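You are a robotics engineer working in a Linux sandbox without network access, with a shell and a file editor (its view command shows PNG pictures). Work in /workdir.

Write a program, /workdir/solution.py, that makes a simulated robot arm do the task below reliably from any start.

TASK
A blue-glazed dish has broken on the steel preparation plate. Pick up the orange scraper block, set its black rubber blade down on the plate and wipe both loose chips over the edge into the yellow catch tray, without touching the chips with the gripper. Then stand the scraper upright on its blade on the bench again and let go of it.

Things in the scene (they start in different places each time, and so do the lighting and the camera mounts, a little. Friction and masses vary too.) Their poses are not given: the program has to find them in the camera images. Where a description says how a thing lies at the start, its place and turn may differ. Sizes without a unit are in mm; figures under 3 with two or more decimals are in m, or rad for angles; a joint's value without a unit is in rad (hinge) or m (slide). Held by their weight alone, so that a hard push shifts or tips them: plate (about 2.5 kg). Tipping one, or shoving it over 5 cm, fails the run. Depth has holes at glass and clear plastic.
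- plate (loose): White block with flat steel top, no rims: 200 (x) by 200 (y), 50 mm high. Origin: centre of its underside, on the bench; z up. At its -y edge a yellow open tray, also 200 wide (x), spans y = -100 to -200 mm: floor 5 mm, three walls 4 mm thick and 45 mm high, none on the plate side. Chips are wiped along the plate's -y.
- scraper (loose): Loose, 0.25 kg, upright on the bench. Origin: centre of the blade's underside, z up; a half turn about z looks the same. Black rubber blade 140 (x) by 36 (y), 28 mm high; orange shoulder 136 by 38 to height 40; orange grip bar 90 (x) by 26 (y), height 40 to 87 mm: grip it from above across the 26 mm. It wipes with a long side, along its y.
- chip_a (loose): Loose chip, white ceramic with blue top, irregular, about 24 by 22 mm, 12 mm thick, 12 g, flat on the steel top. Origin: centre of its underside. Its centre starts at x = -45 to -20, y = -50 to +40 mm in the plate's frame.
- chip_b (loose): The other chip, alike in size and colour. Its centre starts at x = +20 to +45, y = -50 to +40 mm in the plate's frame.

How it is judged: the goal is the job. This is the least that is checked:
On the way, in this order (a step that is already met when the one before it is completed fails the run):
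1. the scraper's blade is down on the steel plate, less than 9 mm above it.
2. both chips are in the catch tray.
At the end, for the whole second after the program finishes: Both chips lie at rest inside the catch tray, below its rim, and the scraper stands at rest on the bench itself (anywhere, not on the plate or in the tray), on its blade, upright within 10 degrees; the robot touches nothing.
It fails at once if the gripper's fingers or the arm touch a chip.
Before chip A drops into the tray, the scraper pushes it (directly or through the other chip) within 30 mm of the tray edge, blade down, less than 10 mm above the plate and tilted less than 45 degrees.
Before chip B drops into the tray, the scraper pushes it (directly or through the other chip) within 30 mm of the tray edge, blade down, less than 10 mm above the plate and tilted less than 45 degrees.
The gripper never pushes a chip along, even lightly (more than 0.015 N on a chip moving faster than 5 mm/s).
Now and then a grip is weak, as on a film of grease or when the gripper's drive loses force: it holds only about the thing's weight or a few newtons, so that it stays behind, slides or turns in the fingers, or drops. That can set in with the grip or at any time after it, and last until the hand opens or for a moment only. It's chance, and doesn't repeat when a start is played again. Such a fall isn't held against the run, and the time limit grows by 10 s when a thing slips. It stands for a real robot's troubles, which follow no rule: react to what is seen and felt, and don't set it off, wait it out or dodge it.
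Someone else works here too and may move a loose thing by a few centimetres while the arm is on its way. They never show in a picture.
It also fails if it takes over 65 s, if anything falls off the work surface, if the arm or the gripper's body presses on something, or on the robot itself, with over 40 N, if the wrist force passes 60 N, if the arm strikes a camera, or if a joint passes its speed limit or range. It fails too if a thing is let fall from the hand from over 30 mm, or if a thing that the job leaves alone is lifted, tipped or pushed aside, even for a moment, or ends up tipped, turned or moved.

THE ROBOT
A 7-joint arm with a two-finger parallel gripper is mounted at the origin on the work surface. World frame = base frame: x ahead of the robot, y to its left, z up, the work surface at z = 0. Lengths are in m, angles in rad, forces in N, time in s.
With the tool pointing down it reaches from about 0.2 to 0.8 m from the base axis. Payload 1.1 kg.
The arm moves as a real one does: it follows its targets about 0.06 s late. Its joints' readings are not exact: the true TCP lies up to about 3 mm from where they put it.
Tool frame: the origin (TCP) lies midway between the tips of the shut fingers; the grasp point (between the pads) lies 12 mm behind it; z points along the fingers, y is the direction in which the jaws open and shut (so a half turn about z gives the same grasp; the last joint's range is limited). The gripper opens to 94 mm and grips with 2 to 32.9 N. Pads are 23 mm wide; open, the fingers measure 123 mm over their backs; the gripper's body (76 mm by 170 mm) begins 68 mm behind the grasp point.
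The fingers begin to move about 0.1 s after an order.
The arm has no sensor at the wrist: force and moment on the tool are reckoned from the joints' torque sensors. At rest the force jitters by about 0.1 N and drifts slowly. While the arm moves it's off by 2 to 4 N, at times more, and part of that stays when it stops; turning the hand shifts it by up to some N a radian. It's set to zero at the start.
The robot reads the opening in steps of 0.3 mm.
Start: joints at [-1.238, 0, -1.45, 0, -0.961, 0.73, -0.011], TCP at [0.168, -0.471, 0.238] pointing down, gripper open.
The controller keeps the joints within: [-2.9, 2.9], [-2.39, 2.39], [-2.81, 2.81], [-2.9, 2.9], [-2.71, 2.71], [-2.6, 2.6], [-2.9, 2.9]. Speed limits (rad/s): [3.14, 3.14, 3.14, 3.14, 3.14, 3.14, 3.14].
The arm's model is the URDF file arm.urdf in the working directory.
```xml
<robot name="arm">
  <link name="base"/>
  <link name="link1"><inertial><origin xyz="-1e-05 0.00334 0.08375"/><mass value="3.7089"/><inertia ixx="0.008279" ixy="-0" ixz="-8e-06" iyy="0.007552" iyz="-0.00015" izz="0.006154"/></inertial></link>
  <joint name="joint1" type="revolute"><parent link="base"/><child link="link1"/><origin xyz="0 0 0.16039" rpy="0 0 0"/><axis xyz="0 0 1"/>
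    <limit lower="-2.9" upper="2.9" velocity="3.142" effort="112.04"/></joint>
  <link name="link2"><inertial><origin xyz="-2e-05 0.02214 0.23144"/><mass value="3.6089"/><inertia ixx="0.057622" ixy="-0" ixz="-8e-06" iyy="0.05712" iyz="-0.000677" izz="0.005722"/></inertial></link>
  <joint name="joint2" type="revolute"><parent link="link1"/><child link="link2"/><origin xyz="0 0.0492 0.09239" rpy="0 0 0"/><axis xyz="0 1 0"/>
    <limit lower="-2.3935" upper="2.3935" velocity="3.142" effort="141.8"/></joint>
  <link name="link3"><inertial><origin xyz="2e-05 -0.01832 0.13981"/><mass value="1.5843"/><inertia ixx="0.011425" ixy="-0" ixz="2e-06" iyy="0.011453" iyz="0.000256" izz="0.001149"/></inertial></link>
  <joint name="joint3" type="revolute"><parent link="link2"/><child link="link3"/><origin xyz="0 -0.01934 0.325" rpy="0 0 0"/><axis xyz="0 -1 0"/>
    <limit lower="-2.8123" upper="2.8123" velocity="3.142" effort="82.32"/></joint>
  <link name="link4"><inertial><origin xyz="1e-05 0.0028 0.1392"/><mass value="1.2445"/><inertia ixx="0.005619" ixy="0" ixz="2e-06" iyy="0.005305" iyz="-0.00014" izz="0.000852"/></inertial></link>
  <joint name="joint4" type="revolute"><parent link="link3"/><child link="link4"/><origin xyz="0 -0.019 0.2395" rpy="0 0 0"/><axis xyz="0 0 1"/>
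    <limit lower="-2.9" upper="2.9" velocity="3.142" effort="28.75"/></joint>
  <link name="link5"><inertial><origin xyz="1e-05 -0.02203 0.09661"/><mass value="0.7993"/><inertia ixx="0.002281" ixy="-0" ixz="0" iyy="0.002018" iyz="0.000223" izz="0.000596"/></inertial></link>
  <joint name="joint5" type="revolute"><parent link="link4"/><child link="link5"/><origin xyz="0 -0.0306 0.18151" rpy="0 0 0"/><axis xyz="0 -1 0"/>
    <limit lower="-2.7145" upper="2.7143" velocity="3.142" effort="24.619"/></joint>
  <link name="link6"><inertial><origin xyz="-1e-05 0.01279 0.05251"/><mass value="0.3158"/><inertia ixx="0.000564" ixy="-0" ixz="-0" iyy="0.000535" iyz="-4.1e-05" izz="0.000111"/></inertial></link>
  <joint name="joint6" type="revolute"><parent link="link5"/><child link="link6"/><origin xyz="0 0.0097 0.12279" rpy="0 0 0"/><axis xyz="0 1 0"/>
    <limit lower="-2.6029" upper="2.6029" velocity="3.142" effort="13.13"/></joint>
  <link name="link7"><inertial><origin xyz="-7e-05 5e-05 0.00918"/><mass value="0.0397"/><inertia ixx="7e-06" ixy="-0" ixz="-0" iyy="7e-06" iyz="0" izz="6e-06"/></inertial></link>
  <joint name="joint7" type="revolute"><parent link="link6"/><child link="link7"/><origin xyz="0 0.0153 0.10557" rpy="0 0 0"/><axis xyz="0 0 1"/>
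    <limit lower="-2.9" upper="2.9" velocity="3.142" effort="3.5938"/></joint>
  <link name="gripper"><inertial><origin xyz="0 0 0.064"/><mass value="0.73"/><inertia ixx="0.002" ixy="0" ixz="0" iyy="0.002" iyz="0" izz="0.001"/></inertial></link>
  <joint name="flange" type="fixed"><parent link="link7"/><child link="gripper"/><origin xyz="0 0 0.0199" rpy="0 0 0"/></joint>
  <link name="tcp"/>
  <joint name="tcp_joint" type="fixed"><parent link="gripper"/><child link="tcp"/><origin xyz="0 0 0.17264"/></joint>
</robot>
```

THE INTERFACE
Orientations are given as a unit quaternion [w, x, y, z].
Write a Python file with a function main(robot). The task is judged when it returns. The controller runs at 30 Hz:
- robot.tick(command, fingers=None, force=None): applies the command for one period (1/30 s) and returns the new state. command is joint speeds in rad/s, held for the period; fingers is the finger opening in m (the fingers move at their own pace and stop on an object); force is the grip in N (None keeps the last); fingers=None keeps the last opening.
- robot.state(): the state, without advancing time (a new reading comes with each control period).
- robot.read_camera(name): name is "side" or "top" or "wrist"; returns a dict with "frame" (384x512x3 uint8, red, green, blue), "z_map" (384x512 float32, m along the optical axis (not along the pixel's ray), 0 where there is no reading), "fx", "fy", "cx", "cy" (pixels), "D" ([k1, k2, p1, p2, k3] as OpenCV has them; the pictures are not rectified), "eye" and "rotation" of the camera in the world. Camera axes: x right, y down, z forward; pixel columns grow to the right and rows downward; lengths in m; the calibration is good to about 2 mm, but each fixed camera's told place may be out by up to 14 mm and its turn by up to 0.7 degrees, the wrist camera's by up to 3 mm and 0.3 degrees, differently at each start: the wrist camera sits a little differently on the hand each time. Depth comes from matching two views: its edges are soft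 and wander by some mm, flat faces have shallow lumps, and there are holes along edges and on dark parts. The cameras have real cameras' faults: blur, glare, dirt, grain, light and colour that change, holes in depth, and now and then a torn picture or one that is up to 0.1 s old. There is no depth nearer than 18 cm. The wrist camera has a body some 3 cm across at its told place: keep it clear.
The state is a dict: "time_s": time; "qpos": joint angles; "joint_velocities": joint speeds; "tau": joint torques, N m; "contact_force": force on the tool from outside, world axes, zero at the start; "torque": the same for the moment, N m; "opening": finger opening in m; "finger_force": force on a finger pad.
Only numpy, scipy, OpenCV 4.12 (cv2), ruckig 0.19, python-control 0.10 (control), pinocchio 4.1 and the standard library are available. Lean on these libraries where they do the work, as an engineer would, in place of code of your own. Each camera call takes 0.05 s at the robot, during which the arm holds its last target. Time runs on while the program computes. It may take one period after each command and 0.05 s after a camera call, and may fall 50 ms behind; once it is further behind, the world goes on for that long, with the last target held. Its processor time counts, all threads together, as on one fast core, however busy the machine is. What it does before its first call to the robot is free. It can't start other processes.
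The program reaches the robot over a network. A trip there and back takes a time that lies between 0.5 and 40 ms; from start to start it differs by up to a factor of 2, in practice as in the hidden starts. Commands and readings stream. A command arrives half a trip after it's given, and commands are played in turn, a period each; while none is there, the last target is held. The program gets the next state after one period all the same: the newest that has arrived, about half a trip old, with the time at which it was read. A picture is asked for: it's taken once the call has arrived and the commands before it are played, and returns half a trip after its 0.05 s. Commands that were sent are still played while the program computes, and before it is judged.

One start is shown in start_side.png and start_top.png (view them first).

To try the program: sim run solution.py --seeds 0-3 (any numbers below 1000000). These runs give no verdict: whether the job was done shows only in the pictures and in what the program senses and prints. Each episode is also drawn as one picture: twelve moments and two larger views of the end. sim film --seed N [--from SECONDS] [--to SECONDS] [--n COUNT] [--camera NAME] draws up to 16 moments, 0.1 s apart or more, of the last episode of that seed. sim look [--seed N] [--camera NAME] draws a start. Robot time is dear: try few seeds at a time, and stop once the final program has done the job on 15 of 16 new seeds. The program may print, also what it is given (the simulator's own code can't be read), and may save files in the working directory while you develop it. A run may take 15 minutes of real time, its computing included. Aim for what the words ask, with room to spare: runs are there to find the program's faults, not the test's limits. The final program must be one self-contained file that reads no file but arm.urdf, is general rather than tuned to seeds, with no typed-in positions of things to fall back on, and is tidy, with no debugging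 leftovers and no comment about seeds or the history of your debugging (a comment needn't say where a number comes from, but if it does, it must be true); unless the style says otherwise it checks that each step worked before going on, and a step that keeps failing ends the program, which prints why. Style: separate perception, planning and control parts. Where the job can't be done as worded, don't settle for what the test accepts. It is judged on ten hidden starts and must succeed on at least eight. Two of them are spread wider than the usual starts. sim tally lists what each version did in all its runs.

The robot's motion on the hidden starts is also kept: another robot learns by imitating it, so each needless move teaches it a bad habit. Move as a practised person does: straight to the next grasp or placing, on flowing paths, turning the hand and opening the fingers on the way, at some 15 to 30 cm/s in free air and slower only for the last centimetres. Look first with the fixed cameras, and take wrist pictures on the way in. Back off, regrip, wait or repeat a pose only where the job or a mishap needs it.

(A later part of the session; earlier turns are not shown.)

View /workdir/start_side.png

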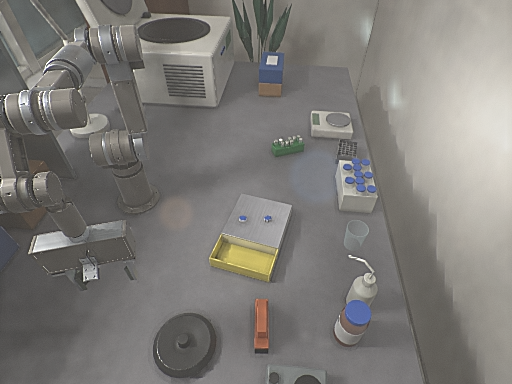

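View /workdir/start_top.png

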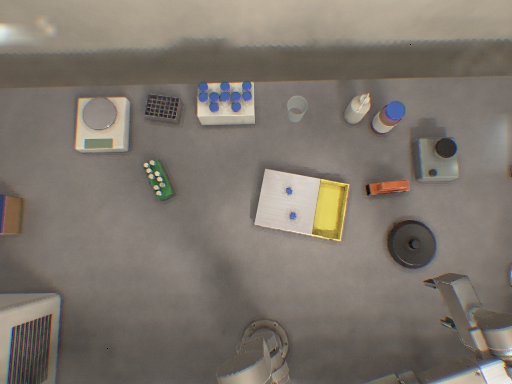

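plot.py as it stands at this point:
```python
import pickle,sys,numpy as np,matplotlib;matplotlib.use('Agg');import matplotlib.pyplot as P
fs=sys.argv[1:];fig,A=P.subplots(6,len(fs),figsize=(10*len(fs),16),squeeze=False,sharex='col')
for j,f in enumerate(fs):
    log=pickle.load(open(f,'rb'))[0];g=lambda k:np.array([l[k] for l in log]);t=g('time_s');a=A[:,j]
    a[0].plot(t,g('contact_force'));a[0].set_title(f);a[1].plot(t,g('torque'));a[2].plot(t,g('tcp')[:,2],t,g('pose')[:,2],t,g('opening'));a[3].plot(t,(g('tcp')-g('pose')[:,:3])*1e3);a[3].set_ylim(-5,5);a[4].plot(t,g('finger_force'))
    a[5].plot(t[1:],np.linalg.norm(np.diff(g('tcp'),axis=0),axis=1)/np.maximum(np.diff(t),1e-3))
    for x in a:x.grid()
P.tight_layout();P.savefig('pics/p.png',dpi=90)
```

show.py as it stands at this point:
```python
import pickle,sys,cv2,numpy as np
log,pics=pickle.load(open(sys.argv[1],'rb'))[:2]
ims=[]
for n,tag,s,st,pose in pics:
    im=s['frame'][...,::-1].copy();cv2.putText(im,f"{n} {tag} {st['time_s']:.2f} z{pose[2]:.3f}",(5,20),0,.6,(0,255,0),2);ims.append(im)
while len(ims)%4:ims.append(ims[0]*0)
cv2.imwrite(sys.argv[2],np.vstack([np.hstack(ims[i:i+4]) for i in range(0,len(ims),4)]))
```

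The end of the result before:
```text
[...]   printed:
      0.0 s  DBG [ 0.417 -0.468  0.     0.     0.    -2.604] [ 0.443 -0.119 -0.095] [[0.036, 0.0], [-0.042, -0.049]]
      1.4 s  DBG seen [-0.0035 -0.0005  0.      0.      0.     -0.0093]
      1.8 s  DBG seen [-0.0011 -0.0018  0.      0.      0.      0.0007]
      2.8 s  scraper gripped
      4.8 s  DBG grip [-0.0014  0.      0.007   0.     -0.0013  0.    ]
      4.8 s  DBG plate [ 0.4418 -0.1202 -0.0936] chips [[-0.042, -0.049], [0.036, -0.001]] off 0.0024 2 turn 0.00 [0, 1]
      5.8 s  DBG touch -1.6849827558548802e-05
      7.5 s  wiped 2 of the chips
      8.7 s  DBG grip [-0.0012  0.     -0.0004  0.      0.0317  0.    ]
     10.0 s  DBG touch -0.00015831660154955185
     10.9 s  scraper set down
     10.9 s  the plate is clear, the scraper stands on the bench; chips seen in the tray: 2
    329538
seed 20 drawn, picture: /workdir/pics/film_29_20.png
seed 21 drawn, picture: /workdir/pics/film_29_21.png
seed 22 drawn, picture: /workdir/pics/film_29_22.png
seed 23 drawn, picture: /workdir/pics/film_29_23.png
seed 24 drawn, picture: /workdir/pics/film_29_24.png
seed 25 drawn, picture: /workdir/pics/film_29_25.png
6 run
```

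```bash
cd /workdir; python3 plot.py data/r_355940.pkl data/r_323491.pkl; python3 show.py data/r_355940.pkl pics/a.png
```

View /workdir/pics/p.png

View /workdir/pics/a.png

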